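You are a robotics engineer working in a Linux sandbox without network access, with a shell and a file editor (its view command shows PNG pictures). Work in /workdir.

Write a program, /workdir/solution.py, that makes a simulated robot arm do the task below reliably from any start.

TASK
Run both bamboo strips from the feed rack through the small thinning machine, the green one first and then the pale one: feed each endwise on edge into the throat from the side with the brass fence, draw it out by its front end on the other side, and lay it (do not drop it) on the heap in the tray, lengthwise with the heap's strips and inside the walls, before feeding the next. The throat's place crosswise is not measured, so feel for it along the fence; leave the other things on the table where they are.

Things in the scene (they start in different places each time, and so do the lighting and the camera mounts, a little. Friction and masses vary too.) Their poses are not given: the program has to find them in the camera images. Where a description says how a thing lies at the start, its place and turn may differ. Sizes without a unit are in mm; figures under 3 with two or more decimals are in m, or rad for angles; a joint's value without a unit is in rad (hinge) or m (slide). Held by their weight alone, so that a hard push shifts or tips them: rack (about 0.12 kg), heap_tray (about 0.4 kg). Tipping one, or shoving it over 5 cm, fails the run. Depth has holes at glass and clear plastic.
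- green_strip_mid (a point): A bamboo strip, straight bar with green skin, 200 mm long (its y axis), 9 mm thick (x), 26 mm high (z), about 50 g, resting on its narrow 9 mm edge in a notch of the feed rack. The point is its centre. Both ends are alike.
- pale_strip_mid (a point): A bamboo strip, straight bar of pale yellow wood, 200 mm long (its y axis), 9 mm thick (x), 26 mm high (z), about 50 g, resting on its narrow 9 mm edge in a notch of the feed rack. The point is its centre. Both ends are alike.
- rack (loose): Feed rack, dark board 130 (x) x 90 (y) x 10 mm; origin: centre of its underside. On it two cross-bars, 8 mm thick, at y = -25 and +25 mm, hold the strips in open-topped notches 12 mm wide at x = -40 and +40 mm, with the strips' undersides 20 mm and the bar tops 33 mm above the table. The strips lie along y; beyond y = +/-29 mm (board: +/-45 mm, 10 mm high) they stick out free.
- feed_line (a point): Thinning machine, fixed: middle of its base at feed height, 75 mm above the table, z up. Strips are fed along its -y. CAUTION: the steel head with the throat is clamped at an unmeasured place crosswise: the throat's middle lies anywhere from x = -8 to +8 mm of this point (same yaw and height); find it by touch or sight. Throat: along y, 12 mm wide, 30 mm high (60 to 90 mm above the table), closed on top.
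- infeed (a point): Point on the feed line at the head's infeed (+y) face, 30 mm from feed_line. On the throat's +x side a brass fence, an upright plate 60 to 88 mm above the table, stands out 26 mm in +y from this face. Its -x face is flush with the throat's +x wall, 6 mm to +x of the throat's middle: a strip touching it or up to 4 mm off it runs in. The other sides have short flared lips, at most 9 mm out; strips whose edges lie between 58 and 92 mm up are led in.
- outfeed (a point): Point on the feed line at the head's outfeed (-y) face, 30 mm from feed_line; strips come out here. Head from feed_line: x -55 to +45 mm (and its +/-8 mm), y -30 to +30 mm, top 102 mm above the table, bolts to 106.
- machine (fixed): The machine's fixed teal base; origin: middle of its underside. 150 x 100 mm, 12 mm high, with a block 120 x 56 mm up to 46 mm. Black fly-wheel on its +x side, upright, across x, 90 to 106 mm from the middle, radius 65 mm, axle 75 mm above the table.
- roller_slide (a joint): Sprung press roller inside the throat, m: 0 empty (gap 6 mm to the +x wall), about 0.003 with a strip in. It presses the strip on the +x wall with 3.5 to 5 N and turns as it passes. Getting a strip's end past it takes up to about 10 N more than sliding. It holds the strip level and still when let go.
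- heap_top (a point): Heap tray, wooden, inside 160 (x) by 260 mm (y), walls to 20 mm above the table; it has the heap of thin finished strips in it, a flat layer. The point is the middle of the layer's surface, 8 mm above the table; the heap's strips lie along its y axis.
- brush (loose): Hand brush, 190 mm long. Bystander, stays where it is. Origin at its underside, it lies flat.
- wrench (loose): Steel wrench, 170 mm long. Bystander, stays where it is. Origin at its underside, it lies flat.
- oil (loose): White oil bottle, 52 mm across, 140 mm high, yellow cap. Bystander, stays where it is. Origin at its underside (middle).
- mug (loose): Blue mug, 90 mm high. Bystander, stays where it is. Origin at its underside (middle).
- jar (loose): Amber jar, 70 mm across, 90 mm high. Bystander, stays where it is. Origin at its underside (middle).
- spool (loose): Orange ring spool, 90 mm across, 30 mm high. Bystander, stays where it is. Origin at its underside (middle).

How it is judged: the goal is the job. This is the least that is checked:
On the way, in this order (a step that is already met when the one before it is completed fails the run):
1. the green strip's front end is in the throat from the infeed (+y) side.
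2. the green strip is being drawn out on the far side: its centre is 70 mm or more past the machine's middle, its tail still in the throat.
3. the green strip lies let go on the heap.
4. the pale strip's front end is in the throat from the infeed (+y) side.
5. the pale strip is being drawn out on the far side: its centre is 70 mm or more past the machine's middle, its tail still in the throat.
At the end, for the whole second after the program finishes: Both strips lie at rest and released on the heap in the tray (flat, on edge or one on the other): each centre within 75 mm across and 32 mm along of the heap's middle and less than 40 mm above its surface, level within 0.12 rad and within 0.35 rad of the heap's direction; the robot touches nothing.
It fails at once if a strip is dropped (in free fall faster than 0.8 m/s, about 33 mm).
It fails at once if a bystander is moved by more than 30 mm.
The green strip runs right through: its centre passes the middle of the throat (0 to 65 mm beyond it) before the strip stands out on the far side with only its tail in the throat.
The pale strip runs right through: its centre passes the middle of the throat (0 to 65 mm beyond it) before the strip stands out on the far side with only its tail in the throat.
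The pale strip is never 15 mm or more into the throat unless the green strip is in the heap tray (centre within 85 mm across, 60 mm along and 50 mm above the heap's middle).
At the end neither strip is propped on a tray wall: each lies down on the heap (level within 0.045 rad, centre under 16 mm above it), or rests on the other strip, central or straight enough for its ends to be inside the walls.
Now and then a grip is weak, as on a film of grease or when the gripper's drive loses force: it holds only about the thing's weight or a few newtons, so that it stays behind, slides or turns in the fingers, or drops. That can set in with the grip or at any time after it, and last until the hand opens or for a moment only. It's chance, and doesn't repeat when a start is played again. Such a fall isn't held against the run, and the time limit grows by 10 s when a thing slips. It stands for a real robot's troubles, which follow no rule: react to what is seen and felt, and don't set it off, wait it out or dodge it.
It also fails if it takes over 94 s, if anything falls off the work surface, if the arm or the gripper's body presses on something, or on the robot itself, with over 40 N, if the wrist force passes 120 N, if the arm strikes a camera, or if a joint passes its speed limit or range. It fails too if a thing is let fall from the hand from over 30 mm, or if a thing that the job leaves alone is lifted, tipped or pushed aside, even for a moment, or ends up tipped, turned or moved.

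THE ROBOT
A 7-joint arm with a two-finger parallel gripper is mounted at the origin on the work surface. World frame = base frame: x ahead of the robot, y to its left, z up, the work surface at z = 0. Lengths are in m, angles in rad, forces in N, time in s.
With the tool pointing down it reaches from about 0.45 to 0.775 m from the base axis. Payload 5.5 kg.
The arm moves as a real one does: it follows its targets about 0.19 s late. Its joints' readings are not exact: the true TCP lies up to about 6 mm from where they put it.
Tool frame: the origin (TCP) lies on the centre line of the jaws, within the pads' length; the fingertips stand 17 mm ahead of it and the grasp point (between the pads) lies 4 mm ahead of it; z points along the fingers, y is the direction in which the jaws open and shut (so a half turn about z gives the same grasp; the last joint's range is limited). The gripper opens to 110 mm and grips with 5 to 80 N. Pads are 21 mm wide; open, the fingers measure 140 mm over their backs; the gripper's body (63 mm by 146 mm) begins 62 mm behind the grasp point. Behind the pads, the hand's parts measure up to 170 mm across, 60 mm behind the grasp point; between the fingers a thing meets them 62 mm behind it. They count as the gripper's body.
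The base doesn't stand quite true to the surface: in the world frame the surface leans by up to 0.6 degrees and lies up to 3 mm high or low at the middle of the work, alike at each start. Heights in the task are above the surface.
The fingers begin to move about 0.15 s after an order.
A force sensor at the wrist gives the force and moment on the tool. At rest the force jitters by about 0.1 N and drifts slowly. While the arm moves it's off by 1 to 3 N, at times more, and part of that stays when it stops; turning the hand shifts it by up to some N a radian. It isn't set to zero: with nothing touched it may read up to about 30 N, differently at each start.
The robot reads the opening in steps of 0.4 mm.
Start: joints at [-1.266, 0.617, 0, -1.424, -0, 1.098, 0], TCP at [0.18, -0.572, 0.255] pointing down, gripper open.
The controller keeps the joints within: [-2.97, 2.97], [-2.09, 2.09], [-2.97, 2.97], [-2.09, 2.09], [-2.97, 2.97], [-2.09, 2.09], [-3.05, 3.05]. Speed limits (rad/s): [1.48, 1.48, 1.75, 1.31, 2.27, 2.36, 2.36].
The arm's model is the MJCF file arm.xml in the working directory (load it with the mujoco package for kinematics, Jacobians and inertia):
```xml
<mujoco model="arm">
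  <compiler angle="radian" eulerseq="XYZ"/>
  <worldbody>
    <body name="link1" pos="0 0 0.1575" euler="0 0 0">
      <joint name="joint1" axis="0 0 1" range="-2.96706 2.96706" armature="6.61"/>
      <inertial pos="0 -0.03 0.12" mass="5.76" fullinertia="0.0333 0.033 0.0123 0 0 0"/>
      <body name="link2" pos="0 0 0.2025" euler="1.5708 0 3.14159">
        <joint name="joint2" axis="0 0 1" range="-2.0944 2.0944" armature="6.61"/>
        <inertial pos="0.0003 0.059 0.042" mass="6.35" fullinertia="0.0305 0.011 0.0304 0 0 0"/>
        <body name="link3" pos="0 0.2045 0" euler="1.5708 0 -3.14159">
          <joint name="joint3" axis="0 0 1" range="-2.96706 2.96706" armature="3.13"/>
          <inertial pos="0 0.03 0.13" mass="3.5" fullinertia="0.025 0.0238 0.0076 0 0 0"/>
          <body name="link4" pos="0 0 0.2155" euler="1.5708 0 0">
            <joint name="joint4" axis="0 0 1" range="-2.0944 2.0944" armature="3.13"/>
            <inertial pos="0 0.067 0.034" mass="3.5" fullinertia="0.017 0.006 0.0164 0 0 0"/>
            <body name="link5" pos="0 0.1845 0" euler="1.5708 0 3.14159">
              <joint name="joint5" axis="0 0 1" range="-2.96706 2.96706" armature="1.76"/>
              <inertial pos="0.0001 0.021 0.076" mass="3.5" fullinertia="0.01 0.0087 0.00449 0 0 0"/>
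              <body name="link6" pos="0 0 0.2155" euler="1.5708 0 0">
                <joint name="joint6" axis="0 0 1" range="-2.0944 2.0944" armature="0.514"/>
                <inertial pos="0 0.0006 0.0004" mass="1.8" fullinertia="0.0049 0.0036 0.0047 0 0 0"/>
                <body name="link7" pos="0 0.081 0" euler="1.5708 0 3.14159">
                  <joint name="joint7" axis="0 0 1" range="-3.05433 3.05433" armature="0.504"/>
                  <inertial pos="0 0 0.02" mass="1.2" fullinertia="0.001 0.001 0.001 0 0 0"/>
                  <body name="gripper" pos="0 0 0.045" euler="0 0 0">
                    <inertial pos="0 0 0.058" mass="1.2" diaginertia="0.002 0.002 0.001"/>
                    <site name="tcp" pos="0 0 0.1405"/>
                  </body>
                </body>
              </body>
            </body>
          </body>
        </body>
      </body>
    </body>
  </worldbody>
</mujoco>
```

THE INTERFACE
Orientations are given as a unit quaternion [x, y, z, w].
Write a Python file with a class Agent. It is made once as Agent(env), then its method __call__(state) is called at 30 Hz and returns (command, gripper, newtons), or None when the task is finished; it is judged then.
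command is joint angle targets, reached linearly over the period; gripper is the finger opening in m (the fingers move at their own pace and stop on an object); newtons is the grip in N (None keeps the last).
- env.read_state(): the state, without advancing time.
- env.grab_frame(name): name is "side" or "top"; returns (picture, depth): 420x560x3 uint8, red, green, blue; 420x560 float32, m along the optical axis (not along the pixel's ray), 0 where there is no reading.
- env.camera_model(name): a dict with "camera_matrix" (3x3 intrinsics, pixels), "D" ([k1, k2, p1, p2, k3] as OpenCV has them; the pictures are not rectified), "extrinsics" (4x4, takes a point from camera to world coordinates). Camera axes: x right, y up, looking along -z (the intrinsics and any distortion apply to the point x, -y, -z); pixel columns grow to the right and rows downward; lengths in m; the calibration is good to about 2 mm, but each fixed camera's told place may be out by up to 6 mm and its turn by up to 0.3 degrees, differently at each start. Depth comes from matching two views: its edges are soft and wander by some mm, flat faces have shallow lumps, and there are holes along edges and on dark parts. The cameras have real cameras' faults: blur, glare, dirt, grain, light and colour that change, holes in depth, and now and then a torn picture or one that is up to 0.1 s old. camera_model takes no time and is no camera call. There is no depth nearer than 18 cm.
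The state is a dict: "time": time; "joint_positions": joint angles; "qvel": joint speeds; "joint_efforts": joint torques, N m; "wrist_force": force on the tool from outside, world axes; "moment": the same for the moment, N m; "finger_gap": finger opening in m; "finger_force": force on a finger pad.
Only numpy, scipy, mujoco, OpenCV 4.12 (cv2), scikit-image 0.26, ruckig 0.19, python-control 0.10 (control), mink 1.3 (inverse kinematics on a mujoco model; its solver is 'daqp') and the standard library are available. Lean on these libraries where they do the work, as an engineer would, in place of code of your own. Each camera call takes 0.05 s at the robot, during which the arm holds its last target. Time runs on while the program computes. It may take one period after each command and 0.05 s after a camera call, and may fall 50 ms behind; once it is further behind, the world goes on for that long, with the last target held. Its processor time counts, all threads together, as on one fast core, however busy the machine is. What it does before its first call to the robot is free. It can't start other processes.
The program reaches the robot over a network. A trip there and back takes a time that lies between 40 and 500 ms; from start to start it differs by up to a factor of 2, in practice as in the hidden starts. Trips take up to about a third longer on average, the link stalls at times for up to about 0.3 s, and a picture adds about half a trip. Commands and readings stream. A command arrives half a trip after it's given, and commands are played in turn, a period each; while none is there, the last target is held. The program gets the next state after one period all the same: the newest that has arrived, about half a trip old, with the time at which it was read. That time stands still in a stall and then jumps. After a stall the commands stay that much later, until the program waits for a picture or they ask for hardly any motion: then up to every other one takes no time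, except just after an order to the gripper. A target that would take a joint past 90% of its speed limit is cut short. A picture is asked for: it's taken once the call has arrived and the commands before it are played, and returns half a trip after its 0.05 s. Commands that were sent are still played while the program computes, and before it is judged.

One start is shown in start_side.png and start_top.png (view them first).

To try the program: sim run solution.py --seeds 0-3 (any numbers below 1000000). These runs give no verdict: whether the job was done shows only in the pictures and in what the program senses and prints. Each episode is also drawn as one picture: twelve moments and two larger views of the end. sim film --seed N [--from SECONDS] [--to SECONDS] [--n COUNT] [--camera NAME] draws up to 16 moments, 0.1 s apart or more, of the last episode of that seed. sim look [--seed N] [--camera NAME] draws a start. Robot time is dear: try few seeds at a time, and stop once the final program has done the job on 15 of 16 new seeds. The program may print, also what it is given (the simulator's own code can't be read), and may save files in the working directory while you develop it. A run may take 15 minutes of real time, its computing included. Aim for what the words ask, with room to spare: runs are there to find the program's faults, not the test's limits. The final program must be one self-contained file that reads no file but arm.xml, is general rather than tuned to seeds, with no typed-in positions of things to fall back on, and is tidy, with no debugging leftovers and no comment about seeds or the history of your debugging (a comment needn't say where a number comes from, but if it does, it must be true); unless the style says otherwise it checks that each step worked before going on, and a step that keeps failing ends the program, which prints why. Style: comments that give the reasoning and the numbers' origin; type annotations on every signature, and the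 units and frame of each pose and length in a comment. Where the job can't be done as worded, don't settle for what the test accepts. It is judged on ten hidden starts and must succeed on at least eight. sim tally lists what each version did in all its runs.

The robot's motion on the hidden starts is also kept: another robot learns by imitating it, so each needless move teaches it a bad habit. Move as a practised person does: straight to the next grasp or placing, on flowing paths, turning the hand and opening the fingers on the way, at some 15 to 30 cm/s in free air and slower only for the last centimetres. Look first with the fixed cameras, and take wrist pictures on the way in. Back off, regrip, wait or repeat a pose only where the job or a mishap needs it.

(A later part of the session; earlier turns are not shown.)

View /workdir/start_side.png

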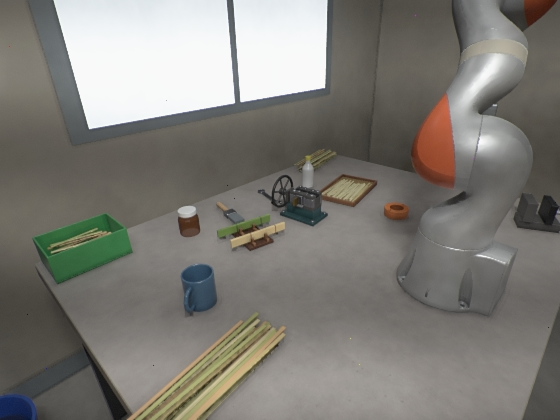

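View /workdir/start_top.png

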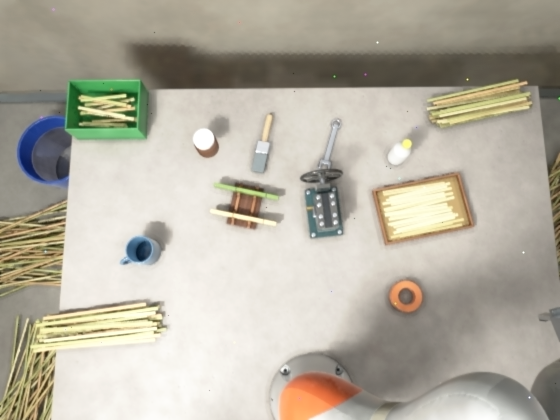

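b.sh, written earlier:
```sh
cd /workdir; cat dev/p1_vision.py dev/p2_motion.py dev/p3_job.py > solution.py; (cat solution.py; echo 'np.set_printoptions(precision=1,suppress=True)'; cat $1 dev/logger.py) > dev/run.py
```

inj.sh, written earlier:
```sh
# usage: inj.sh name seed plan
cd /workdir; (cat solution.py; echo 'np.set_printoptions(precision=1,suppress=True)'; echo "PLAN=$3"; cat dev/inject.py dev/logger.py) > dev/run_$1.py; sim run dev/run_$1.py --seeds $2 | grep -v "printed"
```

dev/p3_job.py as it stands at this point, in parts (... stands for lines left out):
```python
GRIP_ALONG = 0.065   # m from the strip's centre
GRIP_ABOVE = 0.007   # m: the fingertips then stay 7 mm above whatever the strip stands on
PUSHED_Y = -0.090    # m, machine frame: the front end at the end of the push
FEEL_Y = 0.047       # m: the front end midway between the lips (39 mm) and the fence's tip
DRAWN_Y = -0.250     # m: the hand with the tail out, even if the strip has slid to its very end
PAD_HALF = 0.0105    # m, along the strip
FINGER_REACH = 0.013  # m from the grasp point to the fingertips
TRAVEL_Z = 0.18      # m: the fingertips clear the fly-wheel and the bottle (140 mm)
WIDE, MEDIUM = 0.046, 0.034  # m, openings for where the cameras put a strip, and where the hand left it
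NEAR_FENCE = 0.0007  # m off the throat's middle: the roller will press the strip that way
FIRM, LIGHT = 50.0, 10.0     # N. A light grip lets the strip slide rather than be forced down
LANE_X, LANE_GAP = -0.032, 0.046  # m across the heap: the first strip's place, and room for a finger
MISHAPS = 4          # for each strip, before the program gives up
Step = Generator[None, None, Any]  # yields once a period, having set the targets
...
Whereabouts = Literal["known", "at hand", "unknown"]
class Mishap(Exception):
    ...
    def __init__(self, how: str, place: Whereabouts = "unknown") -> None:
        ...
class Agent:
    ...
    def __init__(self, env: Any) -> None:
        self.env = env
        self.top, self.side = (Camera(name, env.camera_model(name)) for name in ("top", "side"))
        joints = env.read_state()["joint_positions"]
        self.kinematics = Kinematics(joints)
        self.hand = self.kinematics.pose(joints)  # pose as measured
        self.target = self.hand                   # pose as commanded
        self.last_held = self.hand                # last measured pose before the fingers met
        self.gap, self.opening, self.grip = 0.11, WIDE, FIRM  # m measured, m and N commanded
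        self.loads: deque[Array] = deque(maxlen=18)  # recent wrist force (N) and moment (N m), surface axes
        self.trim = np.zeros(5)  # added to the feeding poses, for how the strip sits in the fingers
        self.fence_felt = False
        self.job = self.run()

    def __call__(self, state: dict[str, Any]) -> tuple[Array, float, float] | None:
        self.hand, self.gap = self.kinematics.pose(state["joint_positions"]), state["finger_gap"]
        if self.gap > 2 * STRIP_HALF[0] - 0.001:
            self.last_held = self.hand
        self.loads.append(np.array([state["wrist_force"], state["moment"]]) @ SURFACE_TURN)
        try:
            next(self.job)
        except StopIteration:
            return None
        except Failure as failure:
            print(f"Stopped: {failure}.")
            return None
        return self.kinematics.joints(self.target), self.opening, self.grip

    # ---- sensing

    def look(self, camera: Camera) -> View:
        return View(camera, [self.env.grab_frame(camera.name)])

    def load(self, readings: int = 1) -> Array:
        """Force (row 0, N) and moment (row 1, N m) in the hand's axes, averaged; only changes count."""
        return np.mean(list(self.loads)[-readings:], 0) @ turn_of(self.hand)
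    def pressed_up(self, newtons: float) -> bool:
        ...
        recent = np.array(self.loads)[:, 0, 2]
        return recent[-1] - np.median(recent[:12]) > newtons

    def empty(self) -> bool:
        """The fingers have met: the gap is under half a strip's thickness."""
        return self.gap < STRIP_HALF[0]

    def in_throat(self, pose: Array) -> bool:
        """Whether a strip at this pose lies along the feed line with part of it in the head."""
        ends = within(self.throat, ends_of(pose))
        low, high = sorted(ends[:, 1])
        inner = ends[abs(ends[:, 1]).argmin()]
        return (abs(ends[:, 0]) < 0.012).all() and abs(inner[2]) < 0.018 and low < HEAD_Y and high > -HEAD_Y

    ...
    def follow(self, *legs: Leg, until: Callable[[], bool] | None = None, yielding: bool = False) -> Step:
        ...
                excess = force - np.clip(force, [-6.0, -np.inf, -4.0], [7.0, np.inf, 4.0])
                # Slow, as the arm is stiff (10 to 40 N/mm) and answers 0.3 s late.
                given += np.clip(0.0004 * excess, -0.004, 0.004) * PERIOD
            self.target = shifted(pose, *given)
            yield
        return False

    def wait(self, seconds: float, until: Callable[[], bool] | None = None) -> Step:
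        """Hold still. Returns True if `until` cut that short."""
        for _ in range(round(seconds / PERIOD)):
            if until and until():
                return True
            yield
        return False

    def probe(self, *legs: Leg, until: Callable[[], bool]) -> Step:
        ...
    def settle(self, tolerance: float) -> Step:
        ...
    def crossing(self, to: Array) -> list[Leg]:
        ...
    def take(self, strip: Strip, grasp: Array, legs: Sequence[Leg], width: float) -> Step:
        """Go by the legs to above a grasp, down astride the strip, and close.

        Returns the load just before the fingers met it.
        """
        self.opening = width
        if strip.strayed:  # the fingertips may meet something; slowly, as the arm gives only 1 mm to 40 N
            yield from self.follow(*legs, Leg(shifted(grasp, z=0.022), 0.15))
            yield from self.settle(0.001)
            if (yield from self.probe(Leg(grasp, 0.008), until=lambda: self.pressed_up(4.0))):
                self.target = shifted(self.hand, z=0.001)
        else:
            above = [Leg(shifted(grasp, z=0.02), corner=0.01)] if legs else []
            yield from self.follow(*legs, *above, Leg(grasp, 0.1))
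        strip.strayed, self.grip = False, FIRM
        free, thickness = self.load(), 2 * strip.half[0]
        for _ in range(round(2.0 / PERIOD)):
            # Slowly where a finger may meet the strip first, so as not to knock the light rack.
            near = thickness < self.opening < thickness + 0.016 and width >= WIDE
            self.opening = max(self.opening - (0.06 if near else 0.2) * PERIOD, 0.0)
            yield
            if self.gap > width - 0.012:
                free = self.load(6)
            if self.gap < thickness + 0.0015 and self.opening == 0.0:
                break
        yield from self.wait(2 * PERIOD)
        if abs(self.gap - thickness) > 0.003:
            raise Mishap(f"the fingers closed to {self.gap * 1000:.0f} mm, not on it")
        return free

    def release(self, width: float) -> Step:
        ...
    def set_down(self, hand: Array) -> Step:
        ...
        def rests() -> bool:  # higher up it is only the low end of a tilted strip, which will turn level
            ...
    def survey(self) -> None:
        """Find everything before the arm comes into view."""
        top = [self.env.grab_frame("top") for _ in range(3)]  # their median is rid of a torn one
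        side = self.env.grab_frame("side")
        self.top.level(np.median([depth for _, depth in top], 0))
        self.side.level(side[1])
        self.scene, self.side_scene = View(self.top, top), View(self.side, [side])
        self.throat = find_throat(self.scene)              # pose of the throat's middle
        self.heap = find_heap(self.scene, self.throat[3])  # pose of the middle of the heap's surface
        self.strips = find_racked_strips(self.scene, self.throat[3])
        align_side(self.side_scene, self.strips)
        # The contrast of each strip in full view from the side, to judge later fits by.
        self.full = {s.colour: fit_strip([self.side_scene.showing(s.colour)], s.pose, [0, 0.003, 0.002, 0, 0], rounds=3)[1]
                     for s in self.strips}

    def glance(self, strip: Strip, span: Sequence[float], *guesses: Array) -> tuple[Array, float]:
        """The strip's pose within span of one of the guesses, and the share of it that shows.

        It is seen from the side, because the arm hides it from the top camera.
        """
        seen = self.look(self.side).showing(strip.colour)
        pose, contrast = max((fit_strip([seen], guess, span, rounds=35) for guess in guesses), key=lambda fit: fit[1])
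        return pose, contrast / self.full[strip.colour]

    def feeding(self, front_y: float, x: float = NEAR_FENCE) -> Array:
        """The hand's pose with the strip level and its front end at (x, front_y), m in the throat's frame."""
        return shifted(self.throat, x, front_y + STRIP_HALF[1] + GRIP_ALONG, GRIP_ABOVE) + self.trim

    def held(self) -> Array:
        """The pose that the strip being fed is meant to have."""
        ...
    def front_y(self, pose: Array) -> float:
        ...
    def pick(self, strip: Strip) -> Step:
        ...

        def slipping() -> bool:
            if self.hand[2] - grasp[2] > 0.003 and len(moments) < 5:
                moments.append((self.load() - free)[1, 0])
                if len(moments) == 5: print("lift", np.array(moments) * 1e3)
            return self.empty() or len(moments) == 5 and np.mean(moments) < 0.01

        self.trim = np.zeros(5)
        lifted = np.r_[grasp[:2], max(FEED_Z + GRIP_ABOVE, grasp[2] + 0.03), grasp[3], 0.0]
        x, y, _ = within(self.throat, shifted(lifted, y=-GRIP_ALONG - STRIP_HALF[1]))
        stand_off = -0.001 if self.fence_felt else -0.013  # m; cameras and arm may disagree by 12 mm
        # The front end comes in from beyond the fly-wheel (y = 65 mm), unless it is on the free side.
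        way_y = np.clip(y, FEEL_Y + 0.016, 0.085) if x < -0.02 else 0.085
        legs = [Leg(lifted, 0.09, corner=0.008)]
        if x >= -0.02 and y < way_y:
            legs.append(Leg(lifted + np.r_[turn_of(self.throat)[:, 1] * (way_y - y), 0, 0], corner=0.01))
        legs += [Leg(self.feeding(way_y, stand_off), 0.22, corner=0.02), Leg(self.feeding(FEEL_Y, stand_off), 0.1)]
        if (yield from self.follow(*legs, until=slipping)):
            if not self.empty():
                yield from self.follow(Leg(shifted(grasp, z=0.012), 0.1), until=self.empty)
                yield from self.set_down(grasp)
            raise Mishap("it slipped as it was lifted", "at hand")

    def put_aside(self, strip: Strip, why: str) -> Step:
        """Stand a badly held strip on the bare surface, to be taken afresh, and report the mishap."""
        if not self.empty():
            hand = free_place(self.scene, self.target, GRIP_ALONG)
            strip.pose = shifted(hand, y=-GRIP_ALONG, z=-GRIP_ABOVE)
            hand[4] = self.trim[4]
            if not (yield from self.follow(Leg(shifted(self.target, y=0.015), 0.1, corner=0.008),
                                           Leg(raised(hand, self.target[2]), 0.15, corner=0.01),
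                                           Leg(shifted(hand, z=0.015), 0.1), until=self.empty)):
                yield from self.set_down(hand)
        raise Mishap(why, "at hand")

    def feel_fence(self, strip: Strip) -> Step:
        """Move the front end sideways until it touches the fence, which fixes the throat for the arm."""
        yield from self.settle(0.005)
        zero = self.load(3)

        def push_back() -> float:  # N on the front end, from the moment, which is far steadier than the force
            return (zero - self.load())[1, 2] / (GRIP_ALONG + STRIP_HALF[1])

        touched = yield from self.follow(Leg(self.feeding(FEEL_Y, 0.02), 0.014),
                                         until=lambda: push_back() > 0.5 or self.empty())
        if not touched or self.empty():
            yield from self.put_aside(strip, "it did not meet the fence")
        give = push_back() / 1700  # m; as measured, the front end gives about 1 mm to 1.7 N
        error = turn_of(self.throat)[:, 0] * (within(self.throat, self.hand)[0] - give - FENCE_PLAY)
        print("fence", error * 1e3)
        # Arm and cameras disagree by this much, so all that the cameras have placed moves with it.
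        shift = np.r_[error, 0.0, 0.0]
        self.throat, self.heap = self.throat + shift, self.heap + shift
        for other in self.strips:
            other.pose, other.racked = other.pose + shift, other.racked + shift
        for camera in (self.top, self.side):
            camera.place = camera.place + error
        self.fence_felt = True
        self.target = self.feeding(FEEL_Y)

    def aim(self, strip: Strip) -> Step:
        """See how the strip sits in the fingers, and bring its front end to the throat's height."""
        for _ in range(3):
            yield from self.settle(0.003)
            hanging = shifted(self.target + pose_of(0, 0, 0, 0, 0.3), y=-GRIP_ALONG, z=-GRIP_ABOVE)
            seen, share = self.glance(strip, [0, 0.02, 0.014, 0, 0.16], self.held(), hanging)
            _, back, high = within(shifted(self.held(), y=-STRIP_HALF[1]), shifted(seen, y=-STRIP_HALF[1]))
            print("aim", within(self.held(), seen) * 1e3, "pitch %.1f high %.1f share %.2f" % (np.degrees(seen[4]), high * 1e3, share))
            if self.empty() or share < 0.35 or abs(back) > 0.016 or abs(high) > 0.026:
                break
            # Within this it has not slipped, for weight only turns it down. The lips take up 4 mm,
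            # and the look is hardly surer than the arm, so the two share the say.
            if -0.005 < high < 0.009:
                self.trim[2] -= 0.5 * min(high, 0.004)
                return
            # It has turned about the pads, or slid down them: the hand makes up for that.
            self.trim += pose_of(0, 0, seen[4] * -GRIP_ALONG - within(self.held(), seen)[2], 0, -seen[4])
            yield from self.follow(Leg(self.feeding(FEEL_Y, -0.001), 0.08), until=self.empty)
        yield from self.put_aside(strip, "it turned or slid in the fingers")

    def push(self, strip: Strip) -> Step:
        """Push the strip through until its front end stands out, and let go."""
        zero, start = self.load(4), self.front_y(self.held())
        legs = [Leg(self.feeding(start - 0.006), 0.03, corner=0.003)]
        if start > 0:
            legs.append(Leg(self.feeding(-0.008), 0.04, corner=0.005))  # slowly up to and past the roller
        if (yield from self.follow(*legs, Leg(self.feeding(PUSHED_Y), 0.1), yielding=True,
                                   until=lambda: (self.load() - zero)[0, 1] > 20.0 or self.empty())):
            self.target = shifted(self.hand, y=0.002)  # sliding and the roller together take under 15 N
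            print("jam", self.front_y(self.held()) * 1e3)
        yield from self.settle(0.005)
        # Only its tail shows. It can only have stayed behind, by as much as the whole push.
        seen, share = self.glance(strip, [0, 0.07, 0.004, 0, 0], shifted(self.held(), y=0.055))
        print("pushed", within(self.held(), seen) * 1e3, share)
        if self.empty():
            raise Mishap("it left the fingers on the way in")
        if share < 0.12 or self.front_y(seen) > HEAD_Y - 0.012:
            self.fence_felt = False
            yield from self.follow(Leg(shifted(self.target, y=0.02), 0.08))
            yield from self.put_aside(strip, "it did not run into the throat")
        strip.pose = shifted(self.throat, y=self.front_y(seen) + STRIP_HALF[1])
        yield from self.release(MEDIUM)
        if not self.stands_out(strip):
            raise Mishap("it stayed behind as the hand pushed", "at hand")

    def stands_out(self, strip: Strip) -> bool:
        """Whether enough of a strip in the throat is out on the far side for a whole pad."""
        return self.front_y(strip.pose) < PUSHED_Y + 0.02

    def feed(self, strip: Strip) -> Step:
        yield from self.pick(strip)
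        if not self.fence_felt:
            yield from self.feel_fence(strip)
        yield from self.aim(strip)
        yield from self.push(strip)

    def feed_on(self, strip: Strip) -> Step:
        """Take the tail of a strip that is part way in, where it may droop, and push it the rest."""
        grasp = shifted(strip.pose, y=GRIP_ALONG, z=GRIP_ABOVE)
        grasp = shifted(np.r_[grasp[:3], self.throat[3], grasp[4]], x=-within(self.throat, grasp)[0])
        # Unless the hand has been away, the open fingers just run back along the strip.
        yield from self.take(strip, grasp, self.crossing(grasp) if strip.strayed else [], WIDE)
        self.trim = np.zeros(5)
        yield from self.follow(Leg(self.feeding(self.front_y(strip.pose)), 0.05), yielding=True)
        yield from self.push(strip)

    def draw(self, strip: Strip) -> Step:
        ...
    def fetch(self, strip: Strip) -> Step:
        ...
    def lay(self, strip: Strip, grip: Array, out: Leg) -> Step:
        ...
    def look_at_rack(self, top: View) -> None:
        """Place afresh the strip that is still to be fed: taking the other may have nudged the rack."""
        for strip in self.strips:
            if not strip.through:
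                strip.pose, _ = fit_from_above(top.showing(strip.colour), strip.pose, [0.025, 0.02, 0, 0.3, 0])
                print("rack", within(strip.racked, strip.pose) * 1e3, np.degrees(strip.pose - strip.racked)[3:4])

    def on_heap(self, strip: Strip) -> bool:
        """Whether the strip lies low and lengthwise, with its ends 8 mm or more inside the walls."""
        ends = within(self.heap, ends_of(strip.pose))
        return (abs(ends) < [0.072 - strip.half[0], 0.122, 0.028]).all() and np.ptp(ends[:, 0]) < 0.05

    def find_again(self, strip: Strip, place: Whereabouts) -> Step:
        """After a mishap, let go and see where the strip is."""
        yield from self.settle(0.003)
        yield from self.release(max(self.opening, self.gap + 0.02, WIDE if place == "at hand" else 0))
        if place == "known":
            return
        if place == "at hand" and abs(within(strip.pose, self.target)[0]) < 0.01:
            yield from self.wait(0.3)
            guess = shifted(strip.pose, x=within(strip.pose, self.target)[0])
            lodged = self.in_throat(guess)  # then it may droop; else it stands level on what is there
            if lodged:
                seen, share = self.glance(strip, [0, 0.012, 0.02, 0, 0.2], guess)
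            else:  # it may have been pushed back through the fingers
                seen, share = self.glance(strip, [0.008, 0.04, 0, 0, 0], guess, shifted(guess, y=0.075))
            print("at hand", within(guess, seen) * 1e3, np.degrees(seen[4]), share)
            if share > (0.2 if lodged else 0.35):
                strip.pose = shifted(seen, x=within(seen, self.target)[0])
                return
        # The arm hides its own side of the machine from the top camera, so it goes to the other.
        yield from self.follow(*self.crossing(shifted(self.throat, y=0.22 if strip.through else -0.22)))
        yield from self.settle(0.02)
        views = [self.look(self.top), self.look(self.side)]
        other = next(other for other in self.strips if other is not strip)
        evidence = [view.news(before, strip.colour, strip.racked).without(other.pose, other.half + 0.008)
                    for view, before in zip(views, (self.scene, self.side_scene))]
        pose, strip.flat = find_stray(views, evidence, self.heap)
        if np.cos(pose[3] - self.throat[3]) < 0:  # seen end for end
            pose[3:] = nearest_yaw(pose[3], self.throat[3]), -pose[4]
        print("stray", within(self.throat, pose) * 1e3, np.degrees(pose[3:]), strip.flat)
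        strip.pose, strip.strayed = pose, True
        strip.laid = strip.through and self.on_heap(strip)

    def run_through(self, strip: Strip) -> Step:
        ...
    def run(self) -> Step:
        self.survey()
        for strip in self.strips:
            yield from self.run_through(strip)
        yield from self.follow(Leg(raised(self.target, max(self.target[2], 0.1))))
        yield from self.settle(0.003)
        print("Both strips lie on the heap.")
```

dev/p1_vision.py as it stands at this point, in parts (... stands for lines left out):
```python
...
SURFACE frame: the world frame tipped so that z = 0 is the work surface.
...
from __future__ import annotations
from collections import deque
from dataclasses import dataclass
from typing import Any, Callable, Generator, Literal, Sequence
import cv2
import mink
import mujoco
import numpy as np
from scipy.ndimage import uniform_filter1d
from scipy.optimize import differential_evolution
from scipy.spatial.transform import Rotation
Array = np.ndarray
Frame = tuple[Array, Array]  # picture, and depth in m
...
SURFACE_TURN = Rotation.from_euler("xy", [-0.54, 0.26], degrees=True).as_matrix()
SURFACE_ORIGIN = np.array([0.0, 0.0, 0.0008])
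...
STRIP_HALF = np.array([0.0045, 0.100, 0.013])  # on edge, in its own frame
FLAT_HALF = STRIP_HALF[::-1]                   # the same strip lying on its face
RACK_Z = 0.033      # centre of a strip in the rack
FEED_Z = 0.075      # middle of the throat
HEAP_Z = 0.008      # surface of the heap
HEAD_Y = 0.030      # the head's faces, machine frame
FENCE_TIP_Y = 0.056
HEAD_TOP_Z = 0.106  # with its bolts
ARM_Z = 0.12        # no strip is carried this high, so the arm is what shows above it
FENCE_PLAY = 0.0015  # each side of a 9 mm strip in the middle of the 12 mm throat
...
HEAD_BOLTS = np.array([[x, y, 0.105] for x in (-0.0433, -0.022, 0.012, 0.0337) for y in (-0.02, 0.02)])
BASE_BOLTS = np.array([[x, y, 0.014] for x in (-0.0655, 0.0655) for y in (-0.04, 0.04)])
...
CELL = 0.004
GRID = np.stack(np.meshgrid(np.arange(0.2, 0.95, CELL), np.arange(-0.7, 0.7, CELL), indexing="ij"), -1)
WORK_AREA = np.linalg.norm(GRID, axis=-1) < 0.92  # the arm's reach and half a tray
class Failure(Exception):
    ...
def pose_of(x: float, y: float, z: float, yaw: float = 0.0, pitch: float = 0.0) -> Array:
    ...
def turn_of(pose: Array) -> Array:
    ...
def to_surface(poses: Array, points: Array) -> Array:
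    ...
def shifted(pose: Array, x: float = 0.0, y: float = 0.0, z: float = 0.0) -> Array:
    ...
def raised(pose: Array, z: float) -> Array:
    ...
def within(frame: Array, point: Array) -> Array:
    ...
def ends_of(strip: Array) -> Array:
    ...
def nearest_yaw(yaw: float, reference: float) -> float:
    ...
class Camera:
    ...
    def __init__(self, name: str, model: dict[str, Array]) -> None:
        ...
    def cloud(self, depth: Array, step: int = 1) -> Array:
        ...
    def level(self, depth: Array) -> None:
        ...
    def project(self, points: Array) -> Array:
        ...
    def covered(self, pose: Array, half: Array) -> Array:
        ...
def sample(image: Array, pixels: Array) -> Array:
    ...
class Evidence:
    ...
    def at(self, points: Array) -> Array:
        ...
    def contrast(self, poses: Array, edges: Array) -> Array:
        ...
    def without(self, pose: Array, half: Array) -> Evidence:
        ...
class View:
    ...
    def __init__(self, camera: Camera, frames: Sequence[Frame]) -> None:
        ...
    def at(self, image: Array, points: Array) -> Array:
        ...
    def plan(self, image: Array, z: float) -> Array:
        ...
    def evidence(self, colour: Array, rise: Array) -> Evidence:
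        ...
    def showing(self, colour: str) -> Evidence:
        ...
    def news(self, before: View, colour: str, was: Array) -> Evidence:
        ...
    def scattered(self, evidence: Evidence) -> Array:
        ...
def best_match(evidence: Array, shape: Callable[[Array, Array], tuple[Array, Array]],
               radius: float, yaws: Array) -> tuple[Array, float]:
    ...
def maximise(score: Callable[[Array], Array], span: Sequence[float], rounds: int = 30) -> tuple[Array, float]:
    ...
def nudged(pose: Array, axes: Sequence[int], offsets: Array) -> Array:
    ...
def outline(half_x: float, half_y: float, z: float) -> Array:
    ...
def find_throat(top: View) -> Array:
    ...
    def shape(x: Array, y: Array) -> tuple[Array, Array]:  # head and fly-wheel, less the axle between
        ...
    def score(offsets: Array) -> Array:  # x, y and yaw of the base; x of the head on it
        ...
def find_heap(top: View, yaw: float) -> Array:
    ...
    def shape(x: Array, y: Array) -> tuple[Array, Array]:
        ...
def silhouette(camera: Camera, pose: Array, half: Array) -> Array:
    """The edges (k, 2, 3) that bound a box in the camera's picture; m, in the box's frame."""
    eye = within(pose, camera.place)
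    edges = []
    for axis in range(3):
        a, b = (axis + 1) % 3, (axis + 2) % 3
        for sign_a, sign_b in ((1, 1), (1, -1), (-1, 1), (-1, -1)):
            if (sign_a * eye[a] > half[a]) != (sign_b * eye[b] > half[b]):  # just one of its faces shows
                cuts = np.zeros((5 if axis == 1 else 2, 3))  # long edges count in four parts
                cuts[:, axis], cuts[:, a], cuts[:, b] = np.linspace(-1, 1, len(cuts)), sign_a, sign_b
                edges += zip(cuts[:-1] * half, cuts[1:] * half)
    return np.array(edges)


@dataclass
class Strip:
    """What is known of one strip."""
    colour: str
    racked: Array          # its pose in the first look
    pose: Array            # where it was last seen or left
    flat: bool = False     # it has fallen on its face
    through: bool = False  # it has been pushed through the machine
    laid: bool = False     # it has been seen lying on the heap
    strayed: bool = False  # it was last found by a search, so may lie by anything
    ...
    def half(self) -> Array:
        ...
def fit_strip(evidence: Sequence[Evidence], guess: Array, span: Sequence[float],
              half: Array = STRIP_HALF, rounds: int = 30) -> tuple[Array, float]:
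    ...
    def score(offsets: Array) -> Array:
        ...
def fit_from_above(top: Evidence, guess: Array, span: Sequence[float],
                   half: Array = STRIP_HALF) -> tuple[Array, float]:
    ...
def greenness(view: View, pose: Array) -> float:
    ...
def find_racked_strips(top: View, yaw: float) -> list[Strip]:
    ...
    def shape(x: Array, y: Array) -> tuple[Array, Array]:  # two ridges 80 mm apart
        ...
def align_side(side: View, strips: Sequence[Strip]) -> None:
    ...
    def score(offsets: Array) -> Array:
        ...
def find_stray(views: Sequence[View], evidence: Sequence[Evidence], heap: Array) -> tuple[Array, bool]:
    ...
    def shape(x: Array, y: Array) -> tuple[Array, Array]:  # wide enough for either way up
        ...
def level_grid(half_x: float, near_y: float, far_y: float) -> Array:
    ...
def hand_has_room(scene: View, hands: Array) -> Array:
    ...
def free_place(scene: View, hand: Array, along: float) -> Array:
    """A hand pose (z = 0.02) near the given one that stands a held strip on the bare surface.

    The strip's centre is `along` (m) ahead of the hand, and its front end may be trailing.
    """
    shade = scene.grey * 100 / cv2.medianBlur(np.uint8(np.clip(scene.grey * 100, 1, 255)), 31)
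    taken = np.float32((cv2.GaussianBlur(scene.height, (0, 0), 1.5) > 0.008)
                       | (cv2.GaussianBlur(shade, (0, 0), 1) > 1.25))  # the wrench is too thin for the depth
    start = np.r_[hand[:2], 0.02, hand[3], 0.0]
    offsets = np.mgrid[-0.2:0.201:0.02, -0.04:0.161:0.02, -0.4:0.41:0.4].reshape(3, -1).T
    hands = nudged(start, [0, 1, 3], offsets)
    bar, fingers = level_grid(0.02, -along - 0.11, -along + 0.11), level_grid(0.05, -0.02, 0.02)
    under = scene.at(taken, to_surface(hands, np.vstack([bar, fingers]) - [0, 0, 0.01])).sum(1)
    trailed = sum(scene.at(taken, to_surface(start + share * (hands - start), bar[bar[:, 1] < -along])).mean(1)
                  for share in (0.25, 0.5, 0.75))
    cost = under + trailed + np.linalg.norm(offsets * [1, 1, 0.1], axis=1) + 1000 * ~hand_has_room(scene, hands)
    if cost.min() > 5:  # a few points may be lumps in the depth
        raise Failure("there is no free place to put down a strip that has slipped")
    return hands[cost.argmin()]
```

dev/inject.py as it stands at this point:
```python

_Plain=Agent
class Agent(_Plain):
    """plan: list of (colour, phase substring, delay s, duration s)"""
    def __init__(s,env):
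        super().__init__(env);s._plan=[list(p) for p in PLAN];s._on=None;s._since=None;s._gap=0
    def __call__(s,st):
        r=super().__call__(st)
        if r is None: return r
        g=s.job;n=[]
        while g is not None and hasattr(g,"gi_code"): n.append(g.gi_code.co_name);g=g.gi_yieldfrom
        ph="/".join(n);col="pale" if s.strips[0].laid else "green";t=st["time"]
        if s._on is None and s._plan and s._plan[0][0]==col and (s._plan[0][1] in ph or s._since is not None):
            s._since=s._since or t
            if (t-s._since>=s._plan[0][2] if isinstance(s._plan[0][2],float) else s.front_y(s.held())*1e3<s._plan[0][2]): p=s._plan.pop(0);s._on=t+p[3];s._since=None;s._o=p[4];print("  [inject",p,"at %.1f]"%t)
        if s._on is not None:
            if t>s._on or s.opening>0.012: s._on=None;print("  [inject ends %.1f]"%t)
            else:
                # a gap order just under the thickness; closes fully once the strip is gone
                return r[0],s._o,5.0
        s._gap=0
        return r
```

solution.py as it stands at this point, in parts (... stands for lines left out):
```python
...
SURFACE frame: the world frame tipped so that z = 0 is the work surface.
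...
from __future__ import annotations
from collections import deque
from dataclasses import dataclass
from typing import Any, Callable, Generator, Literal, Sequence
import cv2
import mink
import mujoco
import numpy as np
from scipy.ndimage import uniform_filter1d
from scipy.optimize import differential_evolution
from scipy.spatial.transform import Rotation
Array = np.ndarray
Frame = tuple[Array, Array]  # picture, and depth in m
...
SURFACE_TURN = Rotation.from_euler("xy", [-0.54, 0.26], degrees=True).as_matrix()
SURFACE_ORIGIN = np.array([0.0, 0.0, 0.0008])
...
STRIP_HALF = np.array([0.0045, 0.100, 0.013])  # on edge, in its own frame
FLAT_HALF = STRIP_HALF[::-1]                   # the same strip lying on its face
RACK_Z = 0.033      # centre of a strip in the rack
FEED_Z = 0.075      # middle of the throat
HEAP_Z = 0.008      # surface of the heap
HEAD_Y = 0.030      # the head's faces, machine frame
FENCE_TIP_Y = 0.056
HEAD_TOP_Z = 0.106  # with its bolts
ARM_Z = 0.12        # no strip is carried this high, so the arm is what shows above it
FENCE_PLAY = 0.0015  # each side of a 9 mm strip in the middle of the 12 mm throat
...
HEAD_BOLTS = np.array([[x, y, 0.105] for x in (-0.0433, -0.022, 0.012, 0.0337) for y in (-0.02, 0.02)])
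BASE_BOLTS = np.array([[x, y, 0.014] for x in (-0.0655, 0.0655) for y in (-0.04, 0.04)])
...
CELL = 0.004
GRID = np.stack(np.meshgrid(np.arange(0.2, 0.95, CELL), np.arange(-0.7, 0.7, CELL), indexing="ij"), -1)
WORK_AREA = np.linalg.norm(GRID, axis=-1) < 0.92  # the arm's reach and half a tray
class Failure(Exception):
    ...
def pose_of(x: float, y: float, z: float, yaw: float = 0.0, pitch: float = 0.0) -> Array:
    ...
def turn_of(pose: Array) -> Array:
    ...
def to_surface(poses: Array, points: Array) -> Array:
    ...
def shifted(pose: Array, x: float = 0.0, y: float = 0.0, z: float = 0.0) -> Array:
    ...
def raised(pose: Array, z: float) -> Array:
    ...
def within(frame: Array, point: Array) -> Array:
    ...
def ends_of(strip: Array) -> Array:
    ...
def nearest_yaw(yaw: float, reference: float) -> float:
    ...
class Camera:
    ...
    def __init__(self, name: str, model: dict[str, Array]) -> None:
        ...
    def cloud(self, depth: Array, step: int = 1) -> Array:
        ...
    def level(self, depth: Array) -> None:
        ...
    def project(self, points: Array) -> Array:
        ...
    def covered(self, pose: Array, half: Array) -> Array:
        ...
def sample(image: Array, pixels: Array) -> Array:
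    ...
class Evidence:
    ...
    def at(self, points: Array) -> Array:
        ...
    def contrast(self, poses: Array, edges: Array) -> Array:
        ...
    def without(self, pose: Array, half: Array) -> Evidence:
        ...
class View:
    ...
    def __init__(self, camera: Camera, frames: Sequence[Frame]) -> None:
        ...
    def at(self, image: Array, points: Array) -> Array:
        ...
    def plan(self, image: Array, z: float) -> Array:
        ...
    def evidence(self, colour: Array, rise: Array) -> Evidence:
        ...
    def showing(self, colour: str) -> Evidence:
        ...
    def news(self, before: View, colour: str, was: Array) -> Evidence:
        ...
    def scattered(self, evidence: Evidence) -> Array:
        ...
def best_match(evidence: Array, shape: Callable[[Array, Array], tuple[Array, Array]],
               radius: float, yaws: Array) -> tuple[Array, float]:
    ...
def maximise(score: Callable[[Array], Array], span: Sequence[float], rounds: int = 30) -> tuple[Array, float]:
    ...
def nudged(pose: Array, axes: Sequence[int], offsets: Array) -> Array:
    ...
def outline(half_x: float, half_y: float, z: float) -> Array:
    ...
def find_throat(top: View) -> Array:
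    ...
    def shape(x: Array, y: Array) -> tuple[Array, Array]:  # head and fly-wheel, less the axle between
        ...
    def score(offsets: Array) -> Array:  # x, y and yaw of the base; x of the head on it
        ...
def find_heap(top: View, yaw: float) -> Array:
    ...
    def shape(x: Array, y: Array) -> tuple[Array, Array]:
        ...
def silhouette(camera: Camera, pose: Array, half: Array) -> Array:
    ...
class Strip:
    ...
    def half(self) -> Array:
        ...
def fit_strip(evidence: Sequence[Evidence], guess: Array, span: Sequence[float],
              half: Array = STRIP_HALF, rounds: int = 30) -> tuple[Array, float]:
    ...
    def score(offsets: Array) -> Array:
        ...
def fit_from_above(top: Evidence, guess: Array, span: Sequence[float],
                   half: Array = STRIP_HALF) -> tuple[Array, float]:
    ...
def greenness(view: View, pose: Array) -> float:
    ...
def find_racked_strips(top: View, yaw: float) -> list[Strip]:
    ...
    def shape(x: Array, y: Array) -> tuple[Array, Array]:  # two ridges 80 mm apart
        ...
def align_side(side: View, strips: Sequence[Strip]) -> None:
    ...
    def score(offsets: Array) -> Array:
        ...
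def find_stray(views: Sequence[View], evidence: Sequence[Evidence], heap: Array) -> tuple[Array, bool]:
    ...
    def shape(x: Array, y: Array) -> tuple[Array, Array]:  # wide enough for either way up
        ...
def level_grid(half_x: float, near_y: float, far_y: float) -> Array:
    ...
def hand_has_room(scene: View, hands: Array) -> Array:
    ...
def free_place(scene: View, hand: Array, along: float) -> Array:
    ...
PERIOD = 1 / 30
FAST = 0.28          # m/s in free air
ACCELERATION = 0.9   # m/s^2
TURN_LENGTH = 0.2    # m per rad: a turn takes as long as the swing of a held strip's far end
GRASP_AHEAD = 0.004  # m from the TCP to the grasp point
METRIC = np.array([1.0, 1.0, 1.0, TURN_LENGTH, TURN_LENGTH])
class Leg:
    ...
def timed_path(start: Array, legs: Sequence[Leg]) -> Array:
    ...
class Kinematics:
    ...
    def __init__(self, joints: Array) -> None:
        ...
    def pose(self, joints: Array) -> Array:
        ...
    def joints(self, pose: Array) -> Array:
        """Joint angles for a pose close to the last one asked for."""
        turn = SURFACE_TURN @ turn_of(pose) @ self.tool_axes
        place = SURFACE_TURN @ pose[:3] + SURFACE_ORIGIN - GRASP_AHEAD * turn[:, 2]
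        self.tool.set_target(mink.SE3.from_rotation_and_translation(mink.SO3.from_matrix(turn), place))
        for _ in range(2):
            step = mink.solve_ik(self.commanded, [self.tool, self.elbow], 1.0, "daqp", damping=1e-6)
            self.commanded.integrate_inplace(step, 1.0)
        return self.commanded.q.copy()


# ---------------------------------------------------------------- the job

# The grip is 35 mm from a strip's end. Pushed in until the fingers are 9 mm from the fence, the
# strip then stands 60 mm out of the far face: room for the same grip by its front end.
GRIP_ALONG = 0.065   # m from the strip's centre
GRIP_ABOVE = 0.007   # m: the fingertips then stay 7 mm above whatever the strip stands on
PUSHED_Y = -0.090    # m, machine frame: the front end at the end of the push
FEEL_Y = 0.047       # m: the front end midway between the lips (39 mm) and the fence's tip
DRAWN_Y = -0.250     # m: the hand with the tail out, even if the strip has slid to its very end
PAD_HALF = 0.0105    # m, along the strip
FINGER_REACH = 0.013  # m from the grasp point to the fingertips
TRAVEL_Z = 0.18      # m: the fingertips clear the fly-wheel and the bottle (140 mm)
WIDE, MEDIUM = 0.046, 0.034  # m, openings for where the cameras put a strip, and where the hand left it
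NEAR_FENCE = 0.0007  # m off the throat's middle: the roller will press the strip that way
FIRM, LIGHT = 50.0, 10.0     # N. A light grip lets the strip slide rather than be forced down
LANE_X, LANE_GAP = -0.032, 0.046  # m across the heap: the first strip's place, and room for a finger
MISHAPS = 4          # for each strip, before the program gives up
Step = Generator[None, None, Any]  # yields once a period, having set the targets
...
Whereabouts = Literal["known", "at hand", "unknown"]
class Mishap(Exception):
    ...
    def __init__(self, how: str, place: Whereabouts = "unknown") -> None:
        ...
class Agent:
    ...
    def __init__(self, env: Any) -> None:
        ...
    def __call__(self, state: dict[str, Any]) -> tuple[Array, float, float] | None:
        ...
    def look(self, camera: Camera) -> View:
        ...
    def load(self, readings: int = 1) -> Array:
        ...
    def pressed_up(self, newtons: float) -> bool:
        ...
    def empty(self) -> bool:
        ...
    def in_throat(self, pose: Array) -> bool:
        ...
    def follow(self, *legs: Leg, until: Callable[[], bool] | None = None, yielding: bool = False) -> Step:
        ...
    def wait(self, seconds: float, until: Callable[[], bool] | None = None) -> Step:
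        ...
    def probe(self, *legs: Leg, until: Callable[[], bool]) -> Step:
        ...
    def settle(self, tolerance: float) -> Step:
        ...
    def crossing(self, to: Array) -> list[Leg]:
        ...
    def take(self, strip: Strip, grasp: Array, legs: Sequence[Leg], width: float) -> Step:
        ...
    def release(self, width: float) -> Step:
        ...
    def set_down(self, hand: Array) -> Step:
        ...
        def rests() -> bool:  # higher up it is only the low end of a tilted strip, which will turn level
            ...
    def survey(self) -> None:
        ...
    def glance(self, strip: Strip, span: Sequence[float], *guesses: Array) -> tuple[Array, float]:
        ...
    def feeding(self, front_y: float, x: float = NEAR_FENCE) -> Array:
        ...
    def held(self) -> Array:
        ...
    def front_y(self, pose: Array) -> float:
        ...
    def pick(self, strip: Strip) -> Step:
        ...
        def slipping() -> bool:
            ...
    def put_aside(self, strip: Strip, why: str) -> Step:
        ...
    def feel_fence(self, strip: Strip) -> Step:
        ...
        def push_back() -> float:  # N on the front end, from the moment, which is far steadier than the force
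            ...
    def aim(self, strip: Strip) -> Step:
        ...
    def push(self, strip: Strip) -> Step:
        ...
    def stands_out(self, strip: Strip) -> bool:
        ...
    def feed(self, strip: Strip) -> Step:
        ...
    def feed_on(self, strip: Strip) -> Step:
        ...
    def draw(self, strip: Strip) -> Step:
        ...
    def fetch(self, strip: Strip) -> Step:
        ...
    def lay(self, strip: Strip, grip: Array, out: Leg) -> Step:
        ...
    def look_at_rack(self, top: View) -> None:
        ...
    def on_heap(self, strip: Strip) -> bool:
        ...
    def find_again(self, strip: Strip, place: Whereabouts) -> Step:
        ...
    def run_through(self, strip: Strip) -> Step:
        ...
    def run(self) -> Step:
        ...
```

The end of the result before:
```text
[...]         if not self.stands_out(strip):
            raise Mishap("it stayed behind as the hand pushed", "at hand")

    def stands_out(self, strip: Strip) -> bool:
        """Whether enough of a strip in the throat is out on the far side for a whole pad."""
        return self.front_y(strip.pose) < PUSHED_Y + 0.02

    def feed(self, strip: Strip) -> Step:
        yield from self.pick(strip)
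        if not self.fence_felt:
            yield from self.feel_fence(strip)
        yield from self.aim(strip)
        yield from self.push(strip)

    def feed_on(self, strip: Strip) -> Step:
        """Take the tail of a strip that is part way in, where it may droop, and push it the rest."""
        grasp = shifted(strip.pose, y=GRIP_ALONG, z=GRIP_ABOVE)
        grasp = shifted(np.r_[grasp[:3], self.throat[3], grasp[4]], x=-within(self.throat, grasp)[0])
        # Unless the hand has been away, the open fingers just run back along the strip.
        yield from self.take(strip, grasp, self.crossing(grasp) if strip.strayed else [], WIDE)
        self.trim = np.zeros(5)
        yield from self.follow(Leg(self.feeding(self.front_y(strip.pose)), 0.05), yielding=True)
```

```bash
cd /workdir; python - <<'E'
s=open("dev/p3_job.py").read()
a=s.index("    def glance");b=s.index("    def feeding")
s=s[:a]+'''    def glance(self, strip: Strip, *guesses: tuple[Array, Sequence[float]]) -> tuple[Array, float]:
        """The strip's pose, the best of the (pose, span) guesses, and the share of it that shows.

        It is seen from the side, because the arm hides it from the top camera.
        """
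        seen = self.look(self.side).showing(strip.colour)
        pose, contrast = max((fit_strip([seen], *guess, rounds=35) for guess in guesses), key=lambda fit: fit[1])
        return pose, contrast / self.full["side", strip.colour]

'''+s[b:]
a=s.index("        # The contrast of each strip in full view");b=s.index("\n    def glance")
s=s[:a]+'''        # The contrast of each strip in full view of each camera, to judge later fits by.
        self.full = {(view.camera.name, strip.colour):
                     fit_strip([view.showing(strip.colour)], strip.pose, [0.002, 0.003, 0, 0, 0], rounds=3)[1]
                     for view in (self.scene, self.side_scene) for strip in self.strips}
'''+s[b:]
a=s.index("        self.trim = np.zeros(5)\n        lifted");b=s.index("    def put_aside")
s=s[:a]+'''        self.trim = np.zeros(5)
        lifted = np.r_[grasp[:2], max(FEED_Z + GRIP_ABOVE, grasp[2] + 0.03), grasp[3], 0.0]
        if not (yield from self.follow(Leg(lifted, 0.09, corner=0.008), *self.way_in(lifted), until=slipping)):
            return
        self.halt()
        if np.linalg.norm(self.hand[:2] - grasp[:2]) < 0.03:  # still over its place, so it goes back there
            if not self.empty():
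                yield from self.follow(Leg(raised(grasp, self.target[2]), 0.1, corner=0.005),
                                       Leg(shifted(grasp, z=0.012), 0.1), until=self.empty)
                yield from self.set_down(grasp)
            raise Mishap("it slipped as it was lifted", "at hand")
        yield from self.aim(strip)  # before a front end that has sunk sweeps anything along
        yield from self.follow(*self.way_in(self.target), until=self.empty)

    def way_in(self, hand: Array) -> list[Leg]:
        """Legs from a pose of the hand at feed height that bring the strip's front end beside the fence."""
        x, y, _ = within(self.throat, shifted(hand - self.trim, y=-GRIP_ALONG - STRIP_HALF[1]))
        stand_off = -0.001 if self.fence_felt else -0.013  # m; cameras and arm may disagree by 12 mm
        # It comes in from beyond the fly-wheel's rim (y = 65 mm), unless it is on the free side.
        way_y = np.clip(y, FEEL_Y + 0.016, 0.085) if x < 0 else 0.085
        legs = [Leg(self.feeding(way_y, stand_off), 0.22, corner=0.02), Leg(self.feeding(FEEL_Y, stand_off), 0.1)]
        if x >= 0 and y < way_y:
            legs.insert(0, Leg(hand + np.r_[turn_of(self.throat)[:, 1] * (way_y - y), 0, 0], corner=0.01))
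        return legs

'''+s[b:]
s=s.replace("return self.empty() or len(moments) == 5 and","return self.loose() or len(moments) == 5 and")
s=s.replace('''        yield from self.settle(0.005)
        zero = self.load(3)

        def push_back''','''        zero = np.zeros((2, 3))

        def push_back''')
a=s.index("        touched = yield from self.follow(Leg(self.feeding(FEEL_Y, 0.02)");b=s.index("        give = push_back()")
s=s[:a]+'''        for _ in range(2):
            yield from self.settle(0.005)
            zero = self.load(3)
            yield from self.follow(Leg(self.feeding(FEEL_Y, 0.02), 0.014), until=lambda: push_back() > 0.5 or self.loose())
            if push_back() > 0.5:
                break
            yield from self.follow(Leg(self.feeding(FEEL_Y, -0.013), 0.05))
            yield from self.aim(strip)  # it may have sunk, and passed under the fence
        else:
            yield from self.put_aside(strip, "it did not meet the fence")
'''+s[b:]
s=s.replace('''            seen, share = self.glance(strip, [0, 0.02, 0.014, 0, 0.16], self.held(), hanging)''','''            span = [0, 0.02, 0.014, 0, 0.18]
            seen, share = self.glance(strip, (self.held(), span), (hanging, span))''')
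s=s.replace("abs(high) > 0.026","abs(high) > 0.032")
a=s.index("            self.trim += pose_of(0, 0, seen[4]");b=s.index("        yield from self.put_aside(strip, \"it turned")
s=s[:a]+'''            change = pose_of(0, 0, -seen[4] * GRIP_ALONG - within(self.held(), seen)[2], 0, -seen[4])
            self.trim += change
            yield from self.follow(Leg(self.target + change, 0.08), until=self.empty)
'''+s[b:]
s=s.replace('''                self.trim[2] -= 0.5 * min(high, 0.004)
''','''                change = pose_of(0, 0, -0.5 * min(high, 0.004))
                self.trim += change
                self.target = self.target + change
''')
a=s.index("    def push(self");b=s.index("    def stands_out")
s=s[:a]+'''    def push(self, strip: Strip) -> Step:
        """Push the strip through until its front end stands out, and let go."""
        for _ in range(3):
            zero, start = self.load(4), self.front_y(self.held())
            legs = [Leg(self.feeding(start - 0.006), 0.03, corner=0.003)]
            if start > ROLLER_Y + 0.008:
                legs.append(Leg(self.feeding(ROLLER_Y), 0.04, corner=0.005))
            # Sliding and the roller together take under 15 N, so more is a jam.
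            if not (yield from self.follow(*legs, Leg(self.feeding(PUSHED_Y), 0.1), yielding=True,
                                           until=lambda: (self.load() - zero)[0, 1] > 20.0 or self.loose())):
                break
            self.target = shifted(self.hand, y=0.001)
            print("push stopped", self.front_y(self.held()) * 1e3, self.loose())
            if self.front_y(self.held()) < ROLLER_Y:  # the roller has it, so it can be let go and retaken
                break
            yield from self.follow(Leg(self.feeding(FEEL_Y, 0.0), 0.06), until=self.empty)
            yield from self.aim(strip)
        else:
            self.fence_felt = False
            yield from self.put_aside(strip, "it does not run into the throat")
        yield from self.settle(0.005)
        # Only its tail shows. If it slid unfelt it is further back, or stuck at the roller and drooping.
        drooping = shifted(self.throat + pose_of(0, 0, 0, 0, -0.2), y=0.11)
        seen, share = self.glance(strip, (shifted(self.held(), y=0.055), [0, 0.07, 0.004, 0, 0]),
                                  (drooping, [0, 0.015, 0.015, 0, 0.15]))
        print("pushed", within(self.held(), seen) * 1e3, np.degrees(seen[4]), share)
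        if self.empty():
            raise Mishap("it left the fingers on the way in")
        if share < 0.12 or not self.in_throat(seen):
            yield from self.follow(Leg(self.feeding(FEEL_Y + 0.01), 0.08), until=self.empty)
            yield from self.put_aside(strip, "it missed the throat")
        strip.pose = shifted(self.throat, y=self.front_y(seen) + STRIP_HALF[1]) if seen[4] == 0 else seen
        yield from self.release(MEDIUM)
        if not self.stands_out(strip):
            raise Mishap("it stayed behind as the hand pushed", "at hand")

'''+s[b:]
s=s.replace("self.glance(strip, [0, 0.012, 0.02, 0, 0.2], guess)","self.glance(strip, (guess, [0, 0.012, 0.02, 0, 0.2]))")
s=s.replace("                seen, share = self.glance(strip, [0.008, 0.04, 0, 0, 0], guess, shifted(guess, y=0.075))","                span = [0.008, 0.04, 0, 0, 0]\n                seen, share = self.glance(strip, (guess, span), (shifted(guess, y=0.075), span))")
s=s.replace('''        # Unless the hand has been away, the open fingers just run back along the strip.
        yield from self.take(strip, grasp, self.crossing(grasp) if strip.strayed else [], WIDE)
''','''        strip.strayed |= grasp[2] < FEED_Z - 0.01  # its tail has sunk to where the rack may be
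        yield from self.take(strip, grasp, self.crossing(grasp) if strip.strayed else [], WIDE)
''')
s=s.replace("# it was last found by a search, so may lie by anything","")
s=s.replace('''    def in_throat(self''','''    def loose(self) -> bool:
        """The pads have lost half of a firm grip's force, or the strip altogether."""
        return self.pad_force < FIRM / 2 or self.empty()

    def in_throat(self''')
s=s.replace('''        if self.gap > 2 * STRIP_HALF[0] - 0.001:''','''        self.pad_force = state["finger_force"]
        if self.gap > 2 * STRIP_HALF[0] - 0.001:''')
s=s.replace("        self.loads: deque","        self.pad_force = 0.0                      # N\n        self.loads: deque")
s=s.replace('''    def wait(self''','''    def halt(self) -> None:
        """Stop short: the lagging arm comes to rest about half way to its target."""
        self.target = (self.target + self.hand) / 2

    def wait(self''')
s=s.replace("DRAWN_Y =","ROLLER_Y = -0.006    # m: the front end is safely past the roller, which it was felt to meet at +10 mm\nDRAWN_Y =")
s=s.replace('''        yield from self.wait(2 * PERIOD)
        if abs(self.gap - thickness)''','''        yield from self.wait(0.3, until=lambda: not self.loose())  # the force takes a moment to build up
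        yield
        if abs(self.gap - thickness)''')
# rack relook with fallback
a=s.index("        for strip in self.strips:\n            if not strip.through:");b=s.index("    def on_heap")
s=s[:a]+'''        for strip in self.strips:
            if not strip.through:
                strip.pose, contrast = fit_from_above(top.showing(strip.colour), strip.pose, [0.025, 0.02, 0, 0.3, 0])
                print("rack", within(strip.racked, strip.pose) * 1e3, np.degrees(strip.pose - strip.racked)[3:4], contrast / self.full["top", strip.colour])
                if contrast < 0.5 * self.full["top", strip.colour]:
                    self.search(strip, top)

    def search(self, strip: Strip, top: View) -> None:
        """Find the strip wherever it is, in a fresh top view and one from the side."""
        views = [top, self.look(self.side)]
        other = next(other for other in self.strips if other is not strip)
        evidence = [view.news(before, strip.colour, strip.racked).without(other.pose, other.half + 0.008)
                    for view, before in zip(views, (self.scene, self.side_scene))]
        pose, strip.flat = find_stray(views, evidence, self.heap)
        if np.cos(pose[3] - self.throat[3]) < 0:  # seen end for end
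            pose[3:] = nearest_yaw(pose[3], self.throat[3]), -pose[4]
        print("stray", within(self.throat, pose) * 1e3, np.degrees(pose[3:]), strip.flat)
        strip.pose, strip.strayed = pose, True

'''+s[b:]
a=s.index("        views = [self.look(self.top), self.look(self.side)]");b=s.index("        strip.laid = strip.through and")
s=s[:a]+"        self.search(strip, self.look(self.top))\n"+s[b:]
open("dev/p3_job.py","w").write(s)
s=open("dev/p1_vision.py").read()
s=s.replace("# it was last found by a search, so may lie by anything","# it is not where it was put, so may lie by anything")
s=s.replace("cost = under + trailed +","cost = under + 3 * trailed +").replace("if cost.min() > 5:","if cost.min() > 8:")
open("dev/p1_vision.py","w").write(s)
s=open("dev/inject.py").read()
s=s.replace("        r=super().__call__(st)\n","        if s._on is not None and s._hide: st=dict(st,finger_force=50.)\n        r=super().__call__(st)\n").replace("s._o=p[4];","s._o=p[4];s._hide=len(p)>5;")
open("dev/inject.py","w").write(s)
E
sh dev/b.sh; sh dev/inj.sh a 7 '[("green","push/follow",4,99,.0098,"hide"),("pale","push/follow",20,99,.00897)]' > a.txt & sh dev/inj.sh b 9 '[("green","pick/follow",0.5,99,.00897),("green","pick/follow",0.9,99,.00897),("pale","lay/follow",1.6,0.3,.0098)]' > b.txt ; wait; cat a.txt b.txt; rm a.txt b.txt
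```

```text
seed 7: ran (51.03 s, 0.59 s of it while the program computed)
  peaks (forces smoothed over 0.04 s; joint_speed as a share of its limit): {'wrist_N': 21.62, 'joint_speed': 0.66}
    LOG 27756_14050
    lift [36.1 39.  38.4 41.6 40.8]
    fence [3.7 0.4 0. ]
    aim [-0.   3.1  2.6] pitch 0.5 high 1.8 share 0.78
      [inject ['green', 'push/follow', 4, 99, 0.0098, 'hide'] at 11.2]
      [force dip 5.1 N at 11.2 in feed/push/follow]
    pushed [ -0.7 103.   -7.6] -4.489434072611643 0.6548401427300482
      [inject ends 12.7]
    The green strip: it stayed behind as the hand pushed.
    at hand [-0.  -0.9  0.7] -5.497813167523825 0.7277957134475131
    pushed [-0.   5.4  0.6] 0.0 0.3350776926204849
    laid [-2.8 -7.7  0. ] 0.10904213885513032
    rack [ 0.5 -0.5  0. ] [-0.7] 0.9786774647621963
    lift [26.7 30.9 23.  22.1 29.8]
    aim [0.  0.4 0.9] pitch -0.4 high 1.6 share 0.91
      [inject ['pale', 'push/follow', 20, 99, 0.00897] at 31.4]
    push stopped 27.61181707313265 True
      [force dip 5.0 N at 31.5 in feed/push/follow]
    aim [  0.    4.1 -25.3] pitch 21.9 high -62.6 share 0.93
    The pale strip: it turned or slid in the fingers.
      [inject ends 35.9]
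    at hand [ 1.8 -0.2  0. ] 0.0 0.7165595305109129
    lift [39.5 31.7 29.1 36.  25. ]
    aim [-0.  -0.6  1.1] pitch -0.9 high 2.6 share 0.90
    pushed [-0.   3.4 -0.6] 0.0 0.47343814751469826
    laid [-3.2  0.8  0. ] 0.05376941258989822
    Both strips lie on the heap.
seed 7 drawn, picture: /workdir/pics/film_38_7.png
1 run
seed 9: stopped at 14.31 s: the force at the wrist passed 120 N (14.31 s, 0.63 s of it while the program computed)
  peaks (forces smoothed over 0.04 s; joint_speed as a share of its limit): {'wrist_N': 122.54, 'joint_speed': 0.48}
    LOG 27756_14053
    lift [42.5 41.5 42.7 41.5 33. ]
      [inject ['green', 'pick/follow', 0.5, 99, 0.00897] at 6.3]
      [force dip 5.0 N at 6.4 in feed/pick/follow]
    The green strip: it slipped as it was lifted.
      [inject ends 9.0]
    at hand [ 7.3 -2.1  0. ] 0.0 0.38813423593457697
    lift [45.3 35.1 43.  36.9 44.9]
      [inject ['green', 'pick/follow', 0.9, 99, 0.00897] at 11.5]
      [force dip 5.0 N at 11.6 in feed/pick/aim/settle]
    aim [ 0.  19.3 10.9] pitch 4.6 high 3.0 share 0.40
    The green strip: it turned or slid in the fingers.
      [inject ends 14.2]
seed 9 drawn, picture: /workdir/pics/film_39_9.png
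1 run
```

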